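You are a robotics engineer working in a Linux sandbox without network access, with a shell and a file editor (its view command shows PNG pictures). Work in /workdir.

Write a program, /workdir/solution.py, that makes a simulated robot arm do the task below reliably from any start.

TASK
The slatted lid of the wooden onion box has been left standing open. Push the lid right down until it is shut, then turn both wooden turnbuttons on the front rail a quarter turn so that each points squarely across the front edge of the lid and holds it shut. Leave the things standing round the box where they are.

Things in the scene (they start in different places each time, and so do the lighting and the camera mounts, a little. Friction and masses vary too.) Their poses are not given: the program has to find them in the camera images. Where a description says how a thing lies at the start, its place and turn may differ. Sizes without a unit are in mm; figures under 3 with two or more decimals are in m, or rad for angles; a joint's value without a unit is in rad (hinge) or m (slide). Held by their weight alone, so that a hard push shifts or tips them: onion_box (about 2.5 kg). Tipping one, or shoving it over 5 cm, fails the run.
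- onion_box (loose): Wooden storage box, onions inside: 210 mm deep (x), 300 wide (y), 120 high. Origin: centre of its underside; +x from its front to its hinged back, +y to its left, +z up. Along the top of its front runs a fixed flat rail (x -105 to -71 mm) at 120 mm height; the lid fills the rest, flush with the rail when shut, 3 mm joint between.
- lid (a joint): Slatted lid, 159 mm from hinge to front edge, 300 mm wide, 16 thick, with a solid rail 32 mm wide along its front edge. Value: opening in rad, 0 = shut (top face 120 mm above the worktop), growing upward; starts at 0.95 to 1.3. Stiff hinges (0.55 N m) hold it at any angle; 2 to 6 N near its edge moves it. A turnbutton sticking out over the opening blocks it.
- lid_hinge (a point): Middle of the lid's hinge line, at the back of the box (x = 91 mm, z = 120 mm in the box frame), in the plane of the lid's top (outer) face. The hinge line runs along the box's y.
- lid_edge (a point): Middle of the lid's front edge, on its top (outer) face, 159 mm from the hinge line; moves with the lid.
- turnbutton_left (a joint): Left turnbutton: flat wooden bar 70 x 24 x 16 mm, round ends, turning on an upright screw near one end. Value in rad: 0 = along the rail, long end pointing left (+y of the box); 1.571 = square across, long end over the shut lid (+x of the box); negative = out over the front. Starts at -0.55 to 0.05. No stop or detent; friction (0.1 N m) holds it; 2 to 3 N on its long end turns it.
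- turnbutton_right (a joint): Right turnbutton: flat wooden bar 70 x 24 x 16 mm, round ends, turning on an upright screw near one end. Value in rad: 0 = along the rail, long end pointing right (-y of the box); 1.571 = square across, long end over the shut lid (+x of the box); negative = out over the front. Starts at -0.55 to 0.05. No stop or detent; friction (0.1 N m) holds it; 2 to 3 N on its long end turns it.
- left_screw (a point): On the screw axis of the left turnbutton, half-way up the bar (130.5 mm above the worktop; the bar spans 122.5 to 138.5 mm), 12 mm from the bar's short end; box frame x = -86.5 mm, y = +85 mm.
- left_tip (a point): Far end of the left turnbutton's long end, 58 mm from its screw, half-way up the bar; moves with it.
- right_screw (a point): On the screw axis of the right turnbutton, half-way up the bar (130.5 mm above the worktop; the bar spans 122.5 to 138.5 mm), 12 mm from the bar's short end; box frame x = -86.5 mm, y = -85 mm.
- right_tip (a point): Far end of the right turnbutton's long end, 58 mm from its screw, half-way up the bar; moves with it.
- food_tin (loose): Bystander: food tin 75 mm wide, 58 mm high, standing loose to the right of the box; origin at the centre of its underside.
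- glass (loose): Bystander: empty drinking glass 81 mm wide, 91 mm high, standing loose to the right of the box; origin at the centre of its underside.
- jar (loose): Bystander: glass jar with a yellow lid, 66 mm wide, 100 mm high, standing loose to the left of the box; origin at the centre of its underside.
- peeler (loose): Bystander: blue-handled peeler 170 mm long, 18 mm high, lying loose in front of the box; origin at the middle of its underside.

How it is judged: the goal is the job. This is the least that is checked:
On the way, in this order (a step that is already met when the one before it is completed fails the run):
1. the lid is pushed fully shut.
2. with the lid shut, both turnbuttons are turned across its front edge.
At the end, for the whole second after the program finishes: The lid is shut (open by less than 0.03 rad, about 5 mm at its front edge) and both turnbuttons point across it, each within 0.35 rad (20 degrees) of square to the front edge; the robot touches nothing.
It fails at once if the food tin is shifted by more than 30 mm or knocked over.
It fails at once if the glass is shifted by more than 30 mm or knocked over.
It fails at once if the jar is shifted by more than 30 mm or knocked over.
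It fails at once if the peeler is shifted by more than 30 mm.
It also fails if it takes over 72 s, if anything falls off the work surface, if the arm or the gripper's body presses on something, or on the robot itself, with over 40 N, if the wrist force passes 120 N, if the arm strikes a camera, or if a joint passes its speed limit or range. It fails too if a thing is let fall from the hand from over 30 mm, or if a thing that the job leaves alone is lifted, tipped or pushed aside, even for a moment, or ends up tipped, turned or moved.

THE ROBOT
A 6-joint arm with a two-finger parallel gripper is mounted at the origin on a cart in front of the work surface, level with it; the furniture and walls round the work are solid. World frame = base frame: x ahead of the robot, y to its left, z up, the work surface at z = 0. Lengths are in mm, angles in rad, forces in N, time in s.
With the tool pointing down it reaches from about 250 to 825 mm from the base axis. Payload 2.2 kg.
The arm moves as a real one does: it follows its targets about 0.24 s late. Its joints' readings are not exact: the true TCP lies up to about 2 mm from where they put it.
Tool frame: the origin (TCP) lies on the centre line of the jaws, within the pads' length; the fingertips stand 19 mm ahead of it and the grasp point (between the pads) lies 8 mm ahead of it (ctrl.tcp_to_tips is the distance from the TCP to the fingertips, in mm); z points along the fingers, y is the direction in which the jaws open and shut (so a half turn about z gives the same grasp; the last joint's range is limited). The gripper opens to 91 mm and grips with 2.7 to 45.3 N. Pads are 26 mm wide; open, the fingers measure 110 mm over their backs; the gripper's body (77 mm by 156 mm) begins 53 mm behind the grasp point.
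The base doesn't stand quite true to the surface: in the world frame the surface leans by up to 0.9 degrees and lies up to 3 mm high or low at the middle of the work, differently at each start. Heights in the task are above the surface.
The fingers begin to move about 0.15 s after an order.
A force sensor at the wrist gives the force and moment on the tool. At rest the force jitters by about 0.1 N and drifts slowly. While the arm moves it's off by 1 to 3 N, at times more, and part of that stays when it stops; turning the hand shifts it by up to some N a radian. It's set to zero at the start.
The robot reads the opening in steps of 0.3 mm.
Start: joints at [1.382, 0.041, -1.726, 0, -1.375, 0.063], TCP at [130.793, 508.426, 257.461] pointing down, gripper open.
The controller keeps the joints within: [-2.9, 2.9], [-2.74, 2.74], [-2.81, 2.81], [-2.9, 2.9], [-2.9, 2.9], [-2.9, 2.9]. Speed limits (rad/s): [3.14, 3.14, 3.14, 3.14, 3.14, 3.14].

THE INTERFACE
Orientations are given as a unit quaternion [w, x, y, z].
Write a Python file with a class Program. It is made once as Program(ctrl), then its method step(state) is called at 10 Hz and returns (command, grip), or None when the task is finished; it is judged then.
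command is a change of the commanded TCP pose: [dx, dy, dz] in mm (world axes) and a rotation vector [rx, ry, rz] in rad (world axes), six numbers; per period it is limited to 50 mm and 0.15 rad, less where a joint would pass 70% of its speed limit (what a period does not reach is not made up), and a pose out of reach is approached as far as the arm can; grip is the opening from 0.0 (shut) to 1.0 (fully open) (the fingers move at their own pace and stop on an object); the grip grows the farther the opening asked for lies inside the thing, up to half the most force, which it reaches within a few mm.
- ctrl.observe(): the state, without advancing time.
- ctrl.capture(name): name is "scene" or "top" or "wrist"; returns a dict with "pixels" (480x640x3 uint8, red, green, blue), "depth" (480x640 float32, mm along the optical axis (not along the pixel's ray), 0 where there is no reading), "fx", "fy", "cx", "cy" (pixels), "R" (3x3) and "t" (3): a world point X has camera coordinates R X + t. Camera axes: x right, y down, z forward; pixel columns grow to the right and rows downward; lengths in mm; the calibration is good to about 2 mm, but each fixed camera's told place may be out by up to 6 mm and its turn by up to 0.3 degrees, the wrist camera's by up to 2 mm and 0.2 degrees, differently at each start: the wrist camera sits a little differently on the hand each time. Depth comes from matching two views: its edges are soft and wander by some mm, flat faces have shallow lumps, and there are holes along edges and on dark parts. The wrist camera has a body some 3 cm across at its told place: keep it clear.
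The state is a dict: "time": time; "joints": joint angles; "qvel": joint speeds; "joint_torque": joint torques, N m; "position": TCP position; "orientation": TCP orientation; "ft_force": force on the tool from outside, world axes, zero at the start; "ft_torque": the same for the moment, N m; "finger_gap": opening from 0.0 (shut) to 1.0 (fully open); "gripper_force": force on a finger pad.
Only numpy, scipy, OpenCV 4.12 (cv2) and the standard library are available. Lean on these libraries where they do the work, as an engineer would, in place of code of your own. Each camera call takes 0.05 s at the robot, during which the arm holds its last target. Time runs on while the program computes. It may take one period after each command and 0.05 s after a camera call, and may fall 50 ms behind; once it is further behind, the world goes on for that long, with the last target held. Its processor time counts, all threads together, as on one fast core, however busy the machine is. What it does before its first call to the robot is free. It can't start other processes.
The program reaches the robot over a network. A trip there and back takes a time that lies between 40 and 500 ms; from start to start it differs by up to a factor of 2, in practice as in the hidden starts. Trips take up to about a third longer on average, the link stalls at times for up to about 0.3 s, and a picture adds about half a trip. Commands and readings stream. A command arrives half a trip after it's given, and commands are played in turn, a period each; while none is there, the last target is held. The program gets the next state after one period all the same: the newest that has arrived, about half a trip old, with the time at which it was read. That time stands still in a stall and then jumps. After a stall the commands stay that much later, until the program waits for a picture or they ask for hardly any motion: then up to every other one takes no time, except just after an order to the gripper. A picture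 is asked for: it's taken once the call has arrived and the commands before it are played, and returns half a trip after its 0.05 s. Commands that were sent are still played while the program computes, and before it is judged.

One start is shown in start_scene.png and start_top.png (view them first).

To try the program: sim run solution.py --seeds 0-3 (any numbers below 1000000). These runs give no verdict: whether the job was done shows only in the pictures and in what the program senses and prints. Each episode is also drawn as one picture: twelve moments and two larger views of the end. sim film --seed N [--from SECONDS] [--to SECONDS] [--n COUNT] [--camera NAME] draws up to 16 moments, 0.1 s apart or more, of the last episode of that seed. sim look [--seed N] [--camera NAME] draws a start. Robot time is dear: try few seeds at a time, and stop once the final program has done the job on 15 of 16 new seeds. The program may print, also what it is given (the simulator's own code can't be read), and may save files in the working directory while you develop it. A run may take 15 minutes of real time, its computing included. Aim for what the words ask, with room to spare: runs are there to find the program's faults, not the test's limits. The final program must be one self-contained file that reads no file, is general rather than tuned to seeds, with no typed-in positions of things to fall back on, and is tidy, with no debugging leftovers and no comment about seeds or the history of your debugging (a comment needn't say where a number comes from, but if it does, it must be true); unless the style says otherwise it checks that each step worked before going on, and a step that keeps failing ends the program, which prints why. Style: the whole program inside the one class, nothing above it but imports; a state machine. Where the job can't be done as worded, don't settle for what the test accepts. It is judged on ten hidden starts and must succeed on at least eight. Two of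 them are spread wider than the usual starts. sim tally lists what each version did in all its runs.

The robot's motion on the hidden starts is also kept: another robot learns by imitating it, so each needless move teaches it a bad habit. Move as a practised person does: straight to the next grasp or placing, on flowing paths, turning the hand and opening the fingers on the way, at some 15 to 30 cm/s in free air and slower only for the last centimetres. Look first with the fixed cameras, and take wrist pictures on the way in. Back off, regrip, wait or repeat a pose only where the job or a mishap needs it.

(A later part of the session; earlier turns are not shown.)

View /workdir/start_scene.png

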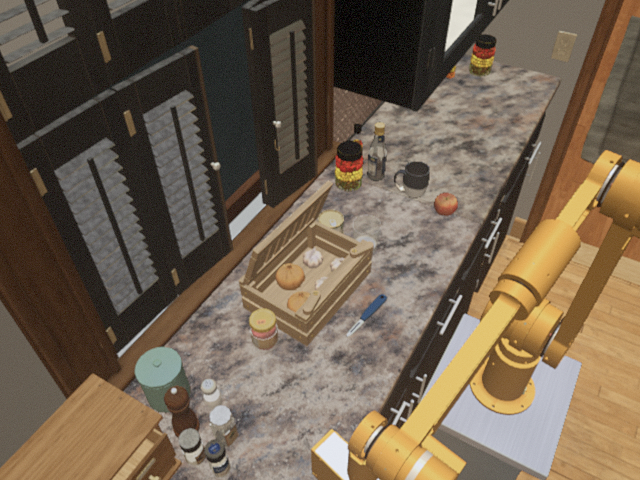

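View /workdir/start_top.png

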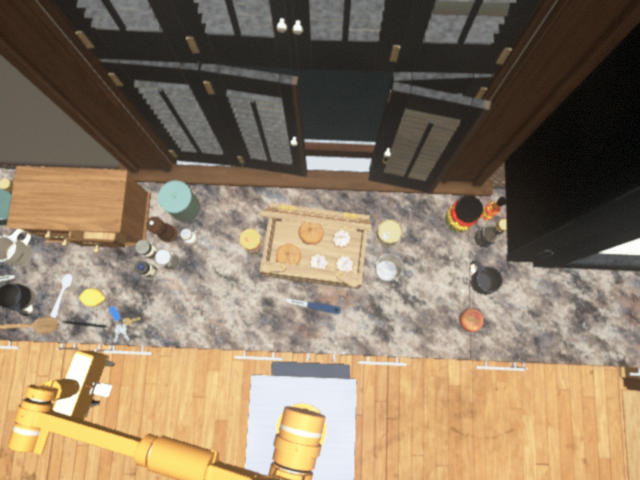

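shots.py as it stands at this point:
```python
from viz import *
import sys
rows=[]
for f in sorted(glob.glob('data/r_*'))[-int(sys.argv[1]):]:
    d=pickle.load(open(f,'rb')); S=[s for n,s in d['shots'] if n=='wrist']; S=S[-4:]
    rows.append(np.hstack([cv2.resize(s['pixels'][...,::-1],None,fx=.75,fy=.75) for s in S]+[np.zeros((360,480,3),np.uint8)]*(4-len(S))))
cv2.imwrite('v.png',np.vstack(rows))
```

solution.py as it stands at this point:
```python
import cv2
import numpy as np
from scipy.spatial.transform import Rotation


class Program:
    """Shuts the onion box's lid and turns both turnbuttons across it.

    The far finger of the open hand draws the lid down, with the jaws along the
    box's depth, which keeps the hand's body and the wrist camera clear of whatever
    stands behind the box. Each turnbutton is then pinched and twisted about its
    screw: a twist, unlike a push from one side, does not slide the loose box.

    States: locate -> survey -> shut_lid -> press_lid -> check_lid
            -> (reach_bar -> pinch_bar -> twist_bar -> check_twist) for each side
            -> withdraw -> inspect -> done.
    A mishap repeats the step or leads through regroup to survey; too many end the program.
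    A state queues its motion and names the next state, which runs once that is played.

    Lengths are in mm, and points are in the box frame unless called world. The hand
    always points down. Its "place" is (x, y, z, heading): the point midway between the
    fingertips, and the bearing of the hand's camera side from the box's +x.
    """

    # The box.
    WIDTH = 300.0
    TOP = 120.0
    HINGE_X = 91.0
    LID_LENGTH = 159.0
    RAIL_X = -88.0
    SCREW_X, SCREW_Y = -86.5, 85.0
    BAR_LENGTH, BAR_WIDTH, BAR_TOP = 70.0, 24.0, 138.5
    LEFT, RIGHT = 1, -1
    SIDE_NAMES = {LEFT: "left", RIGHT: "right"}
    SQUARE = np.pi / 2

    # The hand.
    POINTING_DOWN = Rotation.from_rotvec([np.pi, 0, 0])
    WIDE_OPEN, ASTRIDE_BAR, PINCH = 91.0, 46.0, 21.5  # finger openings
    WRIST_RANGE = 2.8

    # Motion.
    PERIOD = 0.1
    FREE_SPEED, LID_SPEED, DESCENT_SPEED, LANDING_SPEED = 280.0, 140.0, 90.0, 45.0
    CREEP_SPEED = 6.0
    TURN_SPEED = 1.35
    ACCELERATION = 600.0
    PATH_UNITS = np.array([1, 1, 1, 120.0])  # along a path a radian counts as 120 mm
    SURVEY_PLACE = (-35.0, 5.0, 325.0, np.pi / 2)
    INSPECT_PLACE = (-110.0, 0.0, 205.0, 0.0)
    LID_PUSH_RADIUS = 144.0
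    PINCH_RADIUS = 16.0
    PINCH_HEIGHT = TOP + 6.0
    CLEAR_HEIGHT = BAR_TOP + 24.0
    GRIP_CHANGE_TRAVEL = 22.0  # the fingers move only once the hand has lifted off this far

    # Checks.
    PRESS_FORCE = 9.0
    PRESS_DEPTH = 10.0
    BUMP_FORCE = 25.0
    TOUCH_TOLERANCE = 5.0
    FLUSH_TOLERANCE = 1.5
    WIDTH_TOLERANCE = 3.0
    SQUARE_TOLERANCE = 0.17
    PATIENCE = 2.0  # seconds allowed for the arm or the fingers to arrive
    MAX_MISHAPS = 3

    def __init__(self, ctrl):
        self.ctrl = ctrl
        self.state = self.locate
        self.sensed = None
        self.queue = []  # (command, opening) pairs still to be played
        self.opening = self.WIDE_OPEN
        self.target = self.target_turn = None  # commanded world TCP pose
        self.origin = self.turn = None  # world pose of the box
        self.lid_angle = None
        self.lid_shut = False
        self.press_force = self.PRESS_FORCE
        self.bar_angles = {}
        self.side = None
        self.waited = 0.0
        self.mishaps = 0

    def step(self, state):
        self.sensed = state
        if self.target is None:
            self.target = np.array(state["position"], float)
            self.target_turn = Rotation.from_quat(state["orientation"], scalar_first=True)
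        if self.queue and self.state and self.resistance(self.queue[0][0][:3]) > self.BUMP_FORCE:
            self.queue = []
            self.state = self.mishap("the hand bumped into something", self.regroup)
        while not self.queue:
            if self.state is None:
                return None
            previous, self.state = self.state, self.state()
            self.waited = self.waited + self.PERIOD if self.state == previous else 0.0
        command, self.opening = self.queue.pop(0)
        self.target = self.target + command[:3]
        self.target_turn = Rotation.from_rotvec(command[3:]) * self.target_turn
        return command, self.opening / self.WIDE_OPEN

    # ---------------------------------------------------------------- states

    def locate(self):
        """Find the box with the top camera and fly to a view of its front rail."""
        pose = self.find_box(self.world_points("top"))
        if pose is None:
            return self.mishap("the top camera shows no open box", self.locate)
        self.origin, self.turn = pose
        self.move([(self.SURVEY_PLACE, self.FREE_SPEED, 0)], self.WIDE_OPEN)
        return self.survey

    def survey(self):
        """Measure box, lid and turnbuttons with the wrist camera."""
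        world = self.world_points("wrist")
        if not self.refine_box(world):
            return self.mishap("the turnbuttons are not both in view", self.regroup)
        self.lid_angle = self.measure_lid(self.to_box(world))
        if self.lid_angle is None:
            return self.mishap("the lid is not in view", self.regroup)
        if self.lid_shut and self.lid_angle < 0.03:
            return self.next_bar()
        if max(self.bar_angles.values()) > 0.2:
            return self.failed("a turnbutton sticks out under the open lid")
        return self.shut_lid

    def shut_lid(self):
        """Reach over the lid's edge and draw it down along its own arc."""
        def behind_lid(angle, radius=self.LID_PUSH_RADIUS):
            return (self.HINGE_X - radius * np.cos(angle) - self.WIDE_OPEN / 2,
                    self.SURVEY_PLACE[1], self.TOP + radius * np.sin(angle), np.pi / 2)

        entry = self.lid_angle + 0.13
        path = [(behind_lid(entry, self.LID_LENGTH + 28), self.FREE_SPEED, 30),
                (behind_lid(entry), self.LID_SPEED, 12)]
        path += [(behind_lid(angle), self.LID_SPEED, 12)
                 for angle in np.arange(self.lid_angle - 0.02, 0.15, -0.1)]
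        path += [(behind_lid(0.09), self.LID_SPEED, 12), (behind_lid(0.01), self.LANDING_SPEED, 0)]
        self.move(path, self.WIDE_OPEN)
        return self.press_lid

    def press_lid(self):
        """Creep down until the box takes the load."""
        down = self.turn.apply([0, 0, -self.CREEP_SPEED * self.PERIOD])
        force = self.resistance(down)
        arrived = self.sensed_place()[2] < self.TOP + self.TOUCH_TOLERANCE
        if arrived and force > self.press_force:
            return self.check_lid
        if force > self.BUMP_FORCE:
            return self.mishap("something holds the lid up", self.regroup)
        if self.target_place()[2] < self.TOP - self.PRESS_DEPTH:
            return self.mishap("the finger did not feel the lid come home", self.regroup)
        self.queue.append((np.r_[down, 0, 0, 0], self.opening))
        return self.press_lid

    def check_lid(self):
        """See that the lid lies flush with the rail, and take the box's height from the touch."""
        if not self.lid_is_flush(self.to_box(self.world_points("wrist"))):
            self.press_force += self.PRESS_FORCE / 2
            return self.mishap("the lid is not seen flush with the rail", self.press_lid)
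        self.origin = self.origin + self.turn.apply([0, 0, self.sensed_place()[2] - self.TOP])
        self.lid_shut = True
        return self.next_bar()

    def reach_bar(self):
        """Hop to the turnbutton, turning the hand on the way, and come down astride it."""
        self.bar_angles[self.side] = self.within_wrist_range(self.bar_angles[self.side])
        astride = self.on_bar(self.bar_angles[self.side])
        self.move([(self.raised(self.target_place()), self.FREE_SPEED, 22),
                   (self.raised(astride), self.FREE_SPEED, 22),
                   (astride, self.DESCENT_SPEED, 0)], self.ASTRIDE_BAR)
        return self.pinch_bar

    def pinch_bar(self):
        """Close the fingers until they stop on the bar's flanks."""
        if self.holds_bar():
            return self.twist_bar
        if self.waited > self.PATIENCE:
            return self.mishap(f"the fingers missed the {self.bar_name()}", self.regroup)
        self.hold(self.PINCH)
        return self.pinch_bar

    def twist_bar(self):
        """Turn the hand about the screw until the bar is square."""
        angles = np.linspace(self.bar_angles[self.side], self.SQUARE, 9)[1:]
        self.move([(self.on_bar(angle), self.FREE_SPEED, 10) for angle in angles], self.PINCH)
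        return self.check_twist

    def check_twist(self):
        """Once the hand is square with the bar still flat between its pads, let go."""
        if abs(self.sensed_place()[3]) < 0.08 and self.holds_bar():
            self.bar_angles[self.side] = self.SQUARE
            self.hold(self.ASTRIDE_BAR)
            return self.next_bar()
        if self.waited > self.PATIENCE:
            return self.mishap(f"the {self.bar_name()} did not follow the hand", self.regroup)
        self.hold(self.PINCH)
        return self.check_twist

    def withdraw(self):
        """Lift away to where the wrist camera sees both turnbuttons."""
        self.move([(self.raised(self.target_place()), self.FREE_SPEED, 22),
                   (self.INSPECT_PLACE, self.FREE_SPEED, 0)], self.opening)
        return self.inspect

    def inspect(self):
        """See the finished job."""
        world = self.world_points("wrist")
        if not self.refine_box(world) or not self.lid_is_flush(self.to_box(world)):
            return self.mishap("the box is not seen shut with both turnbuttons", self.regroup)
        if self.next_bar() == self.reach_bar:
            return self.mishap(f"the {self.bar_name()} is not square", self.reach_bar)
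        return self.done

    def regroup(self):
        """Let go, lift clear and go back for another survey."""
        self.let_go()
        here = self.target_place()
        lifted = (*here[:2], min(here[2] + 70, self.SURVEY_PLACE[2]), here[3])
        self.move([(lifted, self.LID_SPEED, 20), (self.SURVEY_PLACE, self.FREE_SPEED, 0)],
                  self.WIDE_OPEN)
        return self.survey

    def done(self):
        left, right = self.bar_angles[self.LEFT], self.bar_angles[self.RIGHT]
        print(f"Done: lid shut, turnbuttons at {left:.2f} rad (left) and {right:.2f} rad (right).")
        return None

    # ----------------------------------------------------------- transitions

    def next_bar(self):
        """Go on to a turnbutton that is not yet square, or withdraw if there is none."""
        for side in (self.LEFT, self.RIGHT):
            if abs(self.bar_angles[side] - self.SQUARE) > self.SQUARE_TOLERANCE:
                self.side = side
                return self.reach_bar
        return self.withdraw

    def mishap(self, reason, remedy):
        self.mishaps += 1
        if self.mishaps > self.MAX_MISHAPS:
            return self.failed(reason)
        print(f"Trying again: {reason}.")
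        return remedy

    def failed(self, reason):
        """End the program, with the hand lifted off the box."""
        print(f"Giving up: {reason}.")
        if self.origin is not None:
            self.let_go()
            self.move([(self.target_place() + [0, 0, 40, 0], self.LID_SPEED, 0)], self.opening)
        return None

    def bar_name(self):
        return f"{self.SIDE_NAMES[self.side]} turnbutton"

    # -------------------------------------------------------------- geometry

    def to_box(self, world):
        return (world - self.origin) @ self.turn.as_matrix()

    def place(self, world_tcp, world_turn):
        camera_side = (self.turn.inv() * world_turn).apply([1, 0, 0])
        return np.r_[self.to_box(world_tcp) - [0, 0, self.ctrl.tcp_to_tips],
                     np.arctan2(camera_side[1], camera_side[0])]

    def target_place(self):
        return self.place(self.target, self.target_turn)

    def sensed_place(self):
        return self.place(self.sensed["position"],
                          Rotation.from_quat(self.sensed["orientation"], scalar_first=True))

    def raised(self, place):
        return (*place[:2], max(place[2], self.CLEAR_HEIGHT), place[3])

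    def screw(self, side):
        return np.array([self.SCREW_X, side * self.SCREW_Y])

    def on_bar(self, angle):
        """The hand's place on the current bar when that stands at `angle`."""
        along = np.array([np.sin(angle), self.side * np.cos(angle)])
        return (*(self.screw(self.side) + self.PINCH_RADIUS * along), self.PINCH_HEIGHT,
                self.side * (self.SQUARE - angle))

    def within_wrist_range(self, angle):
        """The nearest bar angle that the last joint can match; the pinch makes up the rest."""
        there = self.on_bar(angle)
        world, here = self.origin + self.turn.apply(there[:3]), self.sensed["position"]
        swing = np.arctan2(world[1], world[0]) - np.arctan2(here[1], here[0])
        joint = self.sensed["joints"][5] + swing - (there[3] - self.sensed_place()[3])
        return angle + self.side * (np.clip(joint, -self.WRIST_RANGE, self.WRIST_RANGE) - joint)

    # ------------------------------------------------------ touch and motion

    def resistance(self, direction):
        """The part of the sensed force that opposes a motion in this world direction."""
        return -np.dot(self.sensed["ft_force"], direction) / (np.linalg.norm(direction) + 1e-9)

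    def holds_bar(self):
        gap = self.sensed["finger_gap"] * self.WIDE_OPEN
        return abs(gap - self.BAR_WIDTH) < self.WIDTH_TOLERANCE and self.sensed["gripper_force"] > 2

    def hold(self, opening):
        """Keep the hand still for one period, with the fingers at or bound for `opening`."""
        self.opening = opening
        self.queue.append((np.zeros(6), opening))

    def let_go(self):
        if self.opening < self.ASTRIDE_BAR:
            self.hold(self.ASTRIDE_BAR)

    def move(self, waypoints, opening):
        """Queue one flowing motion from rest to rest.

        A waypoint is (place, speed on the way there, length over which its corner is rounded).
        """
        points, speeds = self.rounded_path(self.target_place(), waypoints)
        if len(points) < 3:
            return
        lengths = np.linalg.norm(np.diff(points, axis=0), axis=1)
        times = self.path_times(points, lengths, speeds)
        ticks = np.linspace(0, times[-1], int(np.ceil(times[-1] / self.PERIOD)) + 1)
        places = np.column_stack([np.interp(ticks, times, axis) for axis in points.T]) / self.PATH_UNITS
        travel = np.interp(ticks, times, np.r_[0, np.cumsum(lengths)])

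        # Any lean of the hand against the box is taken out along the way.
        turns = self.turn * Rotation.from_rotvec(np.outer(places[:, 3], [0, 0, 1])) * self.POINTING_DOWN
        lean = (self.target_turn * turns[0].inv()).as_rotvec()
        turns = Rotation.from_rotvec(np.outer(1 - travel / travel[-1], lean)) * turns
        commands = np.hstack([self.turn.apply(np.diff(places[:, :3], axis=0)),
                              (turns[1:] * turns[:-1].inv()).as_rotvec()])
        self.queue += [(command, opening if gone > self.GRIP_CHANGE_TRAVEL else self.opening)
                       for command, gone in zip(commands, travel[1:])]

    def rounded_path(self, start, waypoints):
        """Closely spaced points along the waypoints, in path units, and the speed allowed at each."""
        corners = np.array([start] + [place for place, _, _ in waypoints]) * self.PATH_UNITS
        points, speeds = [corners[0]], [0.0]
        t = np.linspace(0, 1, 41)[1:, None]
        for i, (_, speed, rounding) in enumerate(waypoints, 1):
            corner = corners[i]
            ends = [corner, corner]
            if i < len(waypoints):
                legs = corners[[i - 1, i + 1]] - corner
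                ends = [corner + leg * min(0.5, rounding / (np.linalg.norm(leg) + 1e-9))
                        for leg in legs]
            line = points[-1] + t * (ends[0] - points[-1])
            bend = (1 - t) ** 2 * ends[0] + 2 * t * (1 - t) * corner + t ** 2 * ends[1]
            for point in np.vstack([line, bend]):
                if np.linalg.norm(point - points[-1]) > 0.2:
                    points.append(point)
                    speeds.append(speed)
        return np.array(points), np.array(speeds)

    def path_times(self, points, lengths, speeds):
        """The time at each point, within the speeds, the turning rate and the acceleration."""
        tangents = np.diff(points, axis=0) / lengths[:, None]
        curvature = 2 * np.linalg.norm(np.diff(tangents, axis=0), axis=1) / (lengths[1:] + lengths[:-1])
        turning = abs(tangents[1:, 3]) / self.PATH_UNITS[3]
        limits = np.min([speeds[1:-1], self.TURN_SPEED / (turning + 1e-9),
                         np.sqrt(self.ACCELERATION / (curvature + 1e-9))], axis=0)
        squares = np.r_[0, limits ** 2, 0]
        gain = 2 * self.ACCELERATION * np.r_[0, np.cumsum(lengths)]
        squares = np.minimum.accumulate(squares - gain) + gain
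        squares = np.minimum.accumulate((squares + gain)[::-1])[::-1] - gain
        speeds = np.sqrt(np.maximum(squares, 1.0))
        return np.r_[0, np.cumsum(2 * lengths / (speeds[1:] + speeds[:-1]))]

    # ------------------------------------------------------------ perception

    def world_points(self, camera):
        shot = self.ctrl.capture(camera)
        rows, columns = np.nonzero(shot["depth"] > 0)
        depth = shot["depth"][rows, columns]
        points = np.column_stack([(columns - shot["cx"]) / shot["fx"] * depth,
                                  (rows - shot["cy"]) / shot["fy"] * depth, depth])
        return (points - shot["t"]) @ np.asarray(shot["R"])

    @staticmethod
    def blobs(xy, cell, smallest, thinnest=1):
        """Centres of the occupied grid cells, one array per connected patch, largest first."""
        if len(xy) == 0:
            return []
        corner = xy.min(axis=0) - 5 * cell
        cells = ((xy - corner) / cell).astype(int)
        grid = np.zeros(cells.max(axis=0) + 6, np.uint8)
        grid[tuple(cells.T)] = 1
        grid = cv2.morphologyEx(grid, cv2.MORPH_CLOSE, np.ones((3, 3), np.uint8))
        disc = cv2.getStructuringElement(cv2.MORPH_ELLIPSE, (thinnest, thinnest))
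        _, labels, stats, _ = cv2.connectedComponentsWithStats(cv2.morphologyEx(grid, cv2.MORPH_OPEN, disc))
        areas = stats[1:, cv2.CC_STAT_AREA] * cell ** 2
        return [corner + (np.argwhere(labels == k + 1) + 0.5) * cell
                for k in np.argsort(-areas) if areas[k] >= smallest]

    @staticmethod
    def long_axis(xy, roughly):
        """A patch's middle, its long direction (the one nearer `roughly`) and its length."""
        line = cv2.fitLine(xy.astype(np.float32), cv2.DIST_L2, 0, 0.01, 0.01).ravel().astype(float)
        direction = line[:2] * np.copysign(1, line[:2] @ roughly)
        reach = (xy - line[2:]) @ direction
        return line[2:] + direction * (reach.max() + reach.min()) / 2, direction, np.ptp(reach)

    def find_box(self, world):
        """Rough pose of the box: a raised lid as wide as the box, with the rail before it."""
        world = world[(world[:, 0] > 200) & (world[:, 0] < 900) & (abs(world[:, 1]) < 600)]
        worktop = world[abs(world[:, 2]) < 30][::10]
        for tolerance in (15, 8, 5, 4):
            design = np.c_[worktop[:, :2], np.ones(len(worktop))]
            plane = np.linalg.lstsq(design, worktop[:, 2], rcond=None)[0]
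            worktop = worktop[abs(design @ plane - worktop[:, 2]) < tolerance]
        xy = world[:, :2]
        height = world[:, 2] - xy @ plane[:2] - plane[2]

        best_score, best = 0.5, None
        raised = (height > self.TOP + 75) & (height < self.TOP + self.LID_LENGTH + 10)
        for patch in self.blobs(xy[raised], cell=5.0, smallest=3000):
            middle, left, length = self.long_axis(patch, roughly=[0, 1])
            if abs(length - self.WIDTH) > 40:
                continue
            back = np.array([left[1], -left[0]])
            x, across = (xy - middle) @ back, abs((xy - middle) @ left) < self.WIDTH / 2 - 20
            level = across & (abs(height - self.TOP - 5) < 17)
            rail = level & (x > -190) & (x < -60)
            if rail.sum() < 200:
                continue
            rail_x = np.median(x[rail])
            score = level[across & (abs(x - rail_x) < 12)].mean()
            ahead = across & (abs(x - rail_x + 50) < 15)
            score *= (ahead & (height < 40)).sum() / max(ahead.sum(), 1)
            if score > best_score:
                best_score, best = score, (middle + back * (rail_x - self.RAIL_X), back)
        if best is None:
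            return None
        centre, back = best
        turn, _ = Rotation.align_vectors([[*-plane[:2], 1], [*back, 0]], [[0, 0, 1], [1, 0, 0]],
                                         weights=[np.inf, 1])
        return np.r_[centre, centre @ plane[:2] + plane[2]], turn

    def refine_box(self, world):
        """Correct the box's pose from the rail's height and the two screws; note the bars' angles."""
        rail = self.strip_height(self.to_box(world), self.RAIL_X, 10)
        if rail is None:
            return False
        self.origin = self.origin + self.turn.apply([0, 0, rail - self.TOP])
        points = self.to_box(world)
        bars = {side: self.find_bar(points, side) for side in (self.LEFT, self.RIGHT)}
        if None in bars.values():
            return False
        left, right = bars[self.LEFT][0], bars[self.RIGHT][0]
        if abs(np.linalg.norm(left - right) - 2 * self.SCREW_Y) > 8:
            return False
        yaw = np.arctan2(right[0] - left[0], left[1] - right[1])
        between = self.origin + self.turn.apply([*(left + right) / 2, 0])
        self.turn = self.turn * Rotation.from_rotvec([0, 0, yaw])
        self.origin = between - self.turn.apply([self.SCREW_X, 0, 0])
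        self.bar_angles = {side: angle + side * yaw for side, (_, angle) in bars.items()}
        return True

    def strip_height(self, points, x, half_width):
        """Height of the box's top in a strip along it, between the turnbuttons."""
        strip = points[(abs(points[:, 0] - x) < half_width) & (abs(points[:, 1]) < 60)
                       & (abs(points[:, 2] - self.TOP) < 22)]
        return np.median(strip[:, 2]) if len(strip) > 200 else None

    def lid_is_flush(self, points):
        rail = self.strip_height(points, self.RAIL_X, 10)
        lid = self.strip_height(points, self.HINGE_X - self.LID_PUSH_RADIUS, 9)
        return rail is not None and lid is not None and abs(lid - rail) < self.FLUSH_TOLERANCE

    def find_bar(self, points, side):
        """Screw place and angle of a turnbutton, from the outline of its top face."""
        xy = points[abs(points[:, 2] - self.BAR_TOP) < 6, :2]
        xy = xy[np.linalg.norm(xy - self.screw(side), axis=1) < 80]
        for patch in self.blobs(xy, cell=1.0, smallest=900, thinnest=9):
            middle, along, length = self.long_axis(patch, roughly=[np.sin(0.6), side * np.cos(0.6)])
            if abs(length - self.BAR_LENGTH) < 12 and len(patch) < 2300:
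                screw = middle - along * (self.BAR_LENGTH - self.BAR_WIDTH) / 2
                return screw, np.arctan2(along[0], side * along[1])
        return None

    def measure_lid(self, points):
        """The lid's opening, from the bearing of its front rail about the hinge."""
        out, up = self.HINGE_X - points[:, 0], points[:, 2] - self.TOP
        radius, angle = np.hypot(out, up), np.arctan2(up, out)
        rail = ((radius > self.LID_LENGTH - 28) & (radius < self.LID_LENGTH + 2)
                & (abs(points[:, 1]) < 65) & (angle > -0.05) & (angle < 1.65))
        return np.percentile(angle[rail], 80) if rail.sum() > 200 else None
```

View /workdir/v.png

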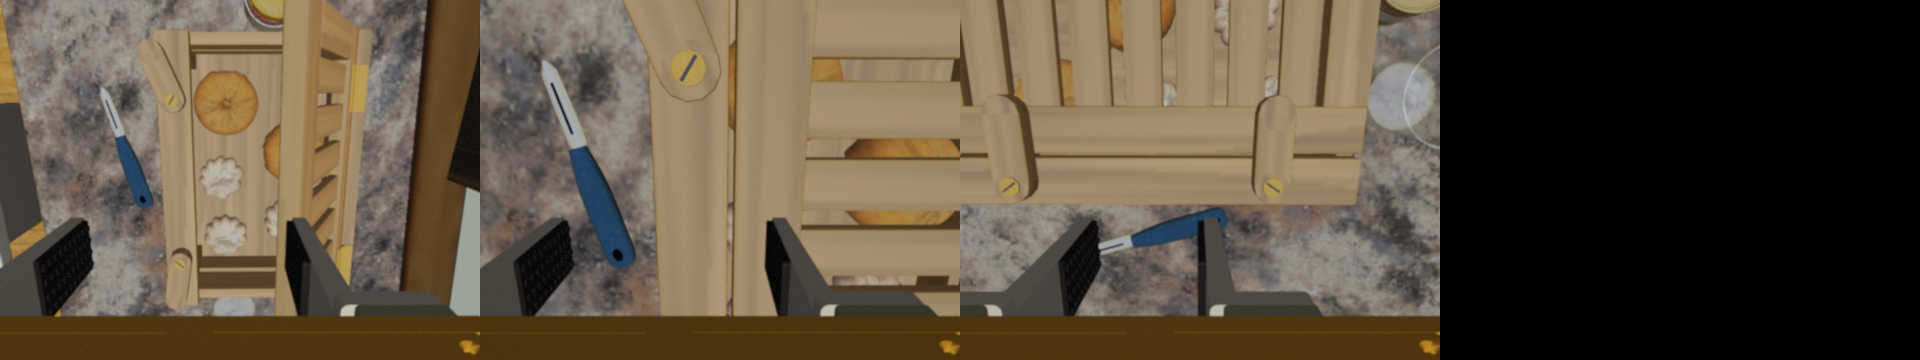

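```bash
cd /workdir; python3 - <<'E'
s=open('solution.py').read()
def rep(a,b):
    global s
    assert s.count(a)==1,a
    s=s.replace(a,b)
rep("(-110.0, 0.0, 205.0, 0.0)","(-110.0, 15.0, 212.0, 0.0)")
rep('''self.DESCENT_SPEED, 0)], self.ASTRIDE_BAR)
''','''self.DESCENT_SPEED, 0)], self.ASTRIDE_BAR)
        self.hold(self.ASTRIDE_BAR)  # the arm lags more than the fingers do
''')
rep("[3]) < 0.08 and","[3]) < 0.11 and")
rep('''        self.opening = opening
        self.queue.append((np.zeros(6), opening))''','''        self.queue.append((np.zeros(6), opening))''')
rep('''    def let_go(self):
        if self.opening < self.ASTRIDE_BAR:
            self.hold(self.ASTRIDE_BAR)
''','''    def let_go(self):
        self.opening = max(self.opening, self.ASTRIDE_BAR)
        self.hold(self.opening)
''')
rep('''            self.hold(self.ASTRIDE_BAR)
            return self.next_bar()''','''            self.let_go()
            return self.next_bar()''')
open('solution.py','w').write(s)
E
cat > inj.txt <<'E'

_Q=Program
class Program(_Q):
    n1=n2=n3=0
    def check_lid(s):
        if not s.n1:
            s.n1=1; s.press_force+=4.5; return s.mishap("INJ lid",s.press_lid)
        return _Q.check_lid(s)
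    def twist_bar(s):
        if not s.n2:
            s.n2=1
            s.move([(s.on_bar(a),280,10) for a in np.linspace(s.bar_angles[s.side],0.9,9)[1:]],s.PINCH); return s.check_twist
        return _Q.twist_bar(s)
    def reach_bar(s):
        if s.side==s.RIGHT and not s.n3:
            s.n3=1; s.bar_angles[s.side]=s.SQUARE; return s.withdraw
        return _Q.reach_bar(s)
E
cat solution.py wrap.txt inj.txt > devinj.py; sim run devinj.py --seeds 20; cat solution.py wrap.txt > dev.py; sim run dev.py --seeds 21-24; python3 shots.py 5
```

View /workdir/v.png

```text
seed 20: ran (27.01 s)
  peaks (forces smoothed over 0.04 s; joint_speed as a share of its limit): {'wrist_N': 27.59, 'joint_speed': 0.45}
  printed:
    0.00 ->survey None {} [ 5.277e+02 -9.570e+01 -2.000e-01] -0.012 [0. 0. 0.]
    3.17 ->press_lid 1.095 {1: -0.487, -1: -0.484} [531.4 -88.6   1.2] -0.011 [-0.5  0.2 -0.1]
    Trying again: INJ lid.
    6.56 ->pinch_bar 1.095 {1: -0.487, -1: -0.484} [531.4 -88.6   1.6] -0.011 [-5.6  0.6 15.3]
    8.99 ->check_twist 1.095 {1: -0.487, -1: -0.484} [531.4 -88.6   1.6] -0.011 [-5.  -0.9  6.4]
    Trying again: the left turnbutton did not follow the hand.
    12.29 ->survey 1.095 {1: -0.487, -1: -0.484} [531.4 -88.6   1.6] -0.011 [ 7.6 -5.1 12.1]
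    14.08 ->pinch_bar 0.004 {1: 0.885, -1: -0.502} [530.8 -88.1   1.2] -0.006 [-0.4  0.2 -1.4]
    16.52 ->check_twist 0.004 {1: 0.885, -1: -0.502} [530.8 -88.1   1.2] -0.006 [ 0.7 -0.1  1.2]
    17.62 ->reach_bar 0.004 {1: 1.571, -1: -0.502} [530.8 -88.1   1.2] -0.006 [ 8.1 -7.8 17.3]
    17.72 ->inspect 0.004 {1: 1.571, -1: 1.571} [530.8 -88.1   1.2] -0.006 [ 7.5 -7.8 17.3]
    Trying again: the right turnbutton is not square.
    18.82 ->pinch_bar 0.004 {1: 1.563, -1: -0.486} [530.3 -87.7   1. ] -0.014 [ 0.7 -0.8  0.1]
    21.97 ->check_twist 0.004 {1: 1.563, -1: -0.486} [530.3 -87.7   1. ] -0.014 [ 0.  -1.9  2.3]
    24.08 ->withdraw 0.004 {1: 1.563, -1: 1.571} [530.3 -87.7   1. ] -0.014 [-0.1  6.  20. ]
    24.18 ->inspect 0.004 {1: 1.563, -1: 1.571} [530.3 -87.7   1. ] -0.014 [-3.2  6.9 22.1]
    Done: lid shut, turnbuttons at 1.56 rad (left) and 1.55 rad (right).
    25.38 ->None 0.004 {1: 1.557, -1: 1.55} [530.1 -87.5   1.1] -0.014 [ 0.8 -0.3  1. ]
seed 20 drawn, picture: /workdir/pics/film_16_20.png
1 run
seed 21: ran (18.46 s)
  peaks (forces smoothed over 0.04 s; joint_speed as a share of its limit): {'wrist_N': 21.86, 'joint_speed': 0.42}
  printed:
    0.00 ->survey None {} [576.4  90.3   5.7] 0.01 [0. 0. 0.]
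    2.77 ->press_lid 1.17 {1: 0.045, -1: -0.298} [ 5.705e+02  7.930e+01 -1.000e-01] 0.026 [-0.3  1.3 -0.9]
    6.12 ->pinch_bar 1.17 {1: 0.045, -1: -0.298} [570.5  79.4   0.7] 0.026 [-2.5 -0.9 10.8]
    8.60 ->check_twist 1.17 {1: 0.045, -1: -0.298} [570.5  79.4   0.7] 0.026 [-4.3 -0.9  6.6]
    10.30 ->reach_bar 1.17 {1: 1.571, -1: -0.298} [570.5  79.4   0.7] 0.026 [ 0.7 -7.5 18.1]
    10.39 ->pinch_bar 1.17 {1: 1.571, -1: -0.298} [570.5  79.4   0.7] 0.026 [-0.4 -7.7 18.3]
    13.50 ->check_twist 1.17 {1: 1.571, -1: -0.298} [570.5  79.4   0.7] 0.026 [-1.6 -0.5  3.5]
    15.50 ->withdraw 1.17 {1: 1.571, -1: 1.571} [570.5  79.4   0.7] 0.026 [-2.6  8.3 20.1]
    15.60 ->inspect 1.17 {1: 1.571, -1: 1.571} [570.5  79.4   0.7] 0.026 [-2.3  7.3 19.2]
    Done: lid shut, turnbuttons at 1.56 rad (left) and 1.56 rad (right).
    16.80 ->None 1.17 {1: 1.555, -1: 1.564} [5.701e+02 7.810e+01 2.000e-01] 0.031 [-1.1 -0.7  0.4]
seed 22: ran (18.78 s)
  peaks (forces smoothed over 0.04 s; joint_speed as a share of its limit): {'wrist_N': 28.99, 'joint_speed': 0.41}
  printed:
    0.00 ->survey None {} [ 499.9 -187.     1.4] -0.254 [0. 0. 0.]
    3.33 ->press_lid 1.108 {1: 0.027, -1: -0.027} [ 503.5 -180.2   -1.1] -0.256 [ 0.8  0.4 -0.8]
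    6.72 ->pinch_bar 1.108 {1: 0.027, -1: -0.027} [ 5.035e+02 -1.802e+02 -2.000e-01] -0.256 [-3.1  1.4 11.3]
    9.29 ->check_twist 1.108 {1: 0.027, -1: -0.027} [ 5.035e+02 -1.802e+02 -2.000e-01] -0.256 [-3.6  1.3  5.8]
    11.10 ->reach_bar 1.108 {1: 1.571, -1: -0.027} [ 5.035e+02 -1.802e+02 -2.000e-01] -0.256 [ 1.9 -8.5 16.6]
    11.20 ->pinch_bar 1.108 {1: 1.571, -1: -0.027} [ 5.035e+02 -1.802e+02 -2.000e-01] -0.256 [ 1.6 -8.8 16.8]
    14.09 ->check_twist 1.108 {1: 1.571, -1: -0.027} [ 5.035e+02 -1.802e+02 -2.000e-01] -0.256 [-0.5  0.5  3.8]
    15.90 ->withdraw 1.108 {1: 1.571, -1: 1.571} [ 5.035e+02 -1.802e+02 -2.000e-01] -0.256 [ 0.4 10.9 21.9]
    16.00 ->inspect 1.108 {1: 1.571, -1: 1.571} [ 5.035e+02 -1.802e+02 -2.000e-01] -0.256 [-2.1 11.4 22.7]
    Done: lid shut, turnbuttons at 1.57 rad (left) and 1.55 rad (right).
    17.20 ->None 1.108 {1: 1.567, -1: 1.555} [ 502.1 -179.5   -1.3] -0.25 [0.3 0.  0.7]
seed 23: ran (18.82 s)
  peaks (forces smoothed over 0.04 s; joint_speed as a share of its limit): {'wrist_N': 23.84, 'joint_speed': 0.41}
  printed:
    0.00 ->survey None {} [576.1  84.5   1.5] -0.145 [0. 0. 0.]
    2.75 ->press_lid 1.177 {1: -0.033, -1: -0.404} [575.7  77.7   3.4] -0.102 [ 0.9 -0.1  1.1]
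    6.38 ->pinch_bar 1.177 {1: -0.033, -1: -0.404} [575.7  77.7   2.7] -0.102 [-3.8  0.1 10.8]
    8.80 ->check_twist 1.177 {1: -0.033, -1: -0.404} [575.7  77.7   2.7] -0.102 [-4.  -0.5  7. ]
    10.59 ->reach_bar 1.177 {1: 1.571, -1: -0.404} [575.7  77.7   2.7] -0.102 [ -2.9 -11.6  20.1]
    10.69 ->pinch_bar 1.177 {1: 1.571, -1: -0.404} [575.7  77.7   2.7] -0.102 [ -3.9 -12.2  20.3]
    13.80 ->check_twist 1.177 {1: 1.571, -1: -0.404} [575.7  77.7   2.7] -0.102 [-5.7  0.1  6.2]
    15.90 ->withdraw 1.177 {1: 1.571, -1: 1.571} [575.7  77.7   2.7] -0.102 [-0.7  5.2 19. ]
    15.99 ->inspect 1.177 {1: 1.571, -1: 1.571} [575.7  77.7   2.7] -0.102 [-1.3  5.5 18.1]
    Done: lid shut, turnbuttons at 1.55 rad (left) and 1.55 rad (right).
    17.20 ->None 1.177 {1: 1.555, -1: 1.553} [574.2  76.9   3.3] -0.109 [-0.8 -1.4  0.2]
seed 24: ran (17.73 s)
  peaks (forces smoothed over 0.04 s; joint_speed as a share of its limit): {'wrist_N': 22.25, 'joint_speed': 0.41}
  printed:
    0.00 ->survey None {} [517.9  13.6   3.8] -0.143 [0. 0. 0.]
    2.88 ->press_lid 1.147 {1: -0.196, -1: -0.034} [520.9   8.4   0. ] -0.141 [-0.6 -0.3 -0.9]
    5.92 ->pinch_bar 1.147 {1: -0.196, -1: -0.034} [520.9   8.3   2. ] -0.141 [-1.8 -0.2  9. ]
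    8.25 ->check_twist 1.147 {1: -0.196, -1: -0.034} [520.9   8.3   2. ] -0.141 [ 2.7 -0.7 -0.1]
    10.14 ->reach_bar 1.147 {1: 1.571, -1: -0.034} [520.9   8.3   2. ] -0.141 [-1.6 -7.1 19.6]
    10.25 ->pinch_bar 1.147 {1: 1.571, -1: -0.034} [520.9   8.3   2. ] -0.141 [-2.2 -7.3 20.7]
    13.04 ->check_twist 1.147 {1: 1.571, -1: -0.034} [520.9   8.3   2. ] -0.141 [-7.   0.5  5.6]
    14.84 ->withdraw 1.147 {1: 1.571, -1: 1.571} [520.9   8.3   2. ] -0.141 [-2.4  6.  20.6]
    14.94 ->inspect 1.147 {1: 1.571, -1: 1.571} [520.9   8.3   2. ] -0.141 [-2.7  5.9 20.7]
    Done: lid shut, turnbuttons at 1.55 rad (left) and 1.56 rad (right).
    16.14 ->None 1.147 {1: 1.552, -1: 1.555} [5.21e+02 1.06e+01 1.00e-01] -0.133 [-0.9 -0.3  0.4]
seed 21 drawn, picture: /workdir/pics/film_20_21.png
seed 22 drawn, picture: /workdir/pics/film_20_22.png
seed 23 drawn, picture: /workdir/pics/film_20_23.png
seed 24 drawn, picture: /workdir/pics/film_20_24.png
4 run
```

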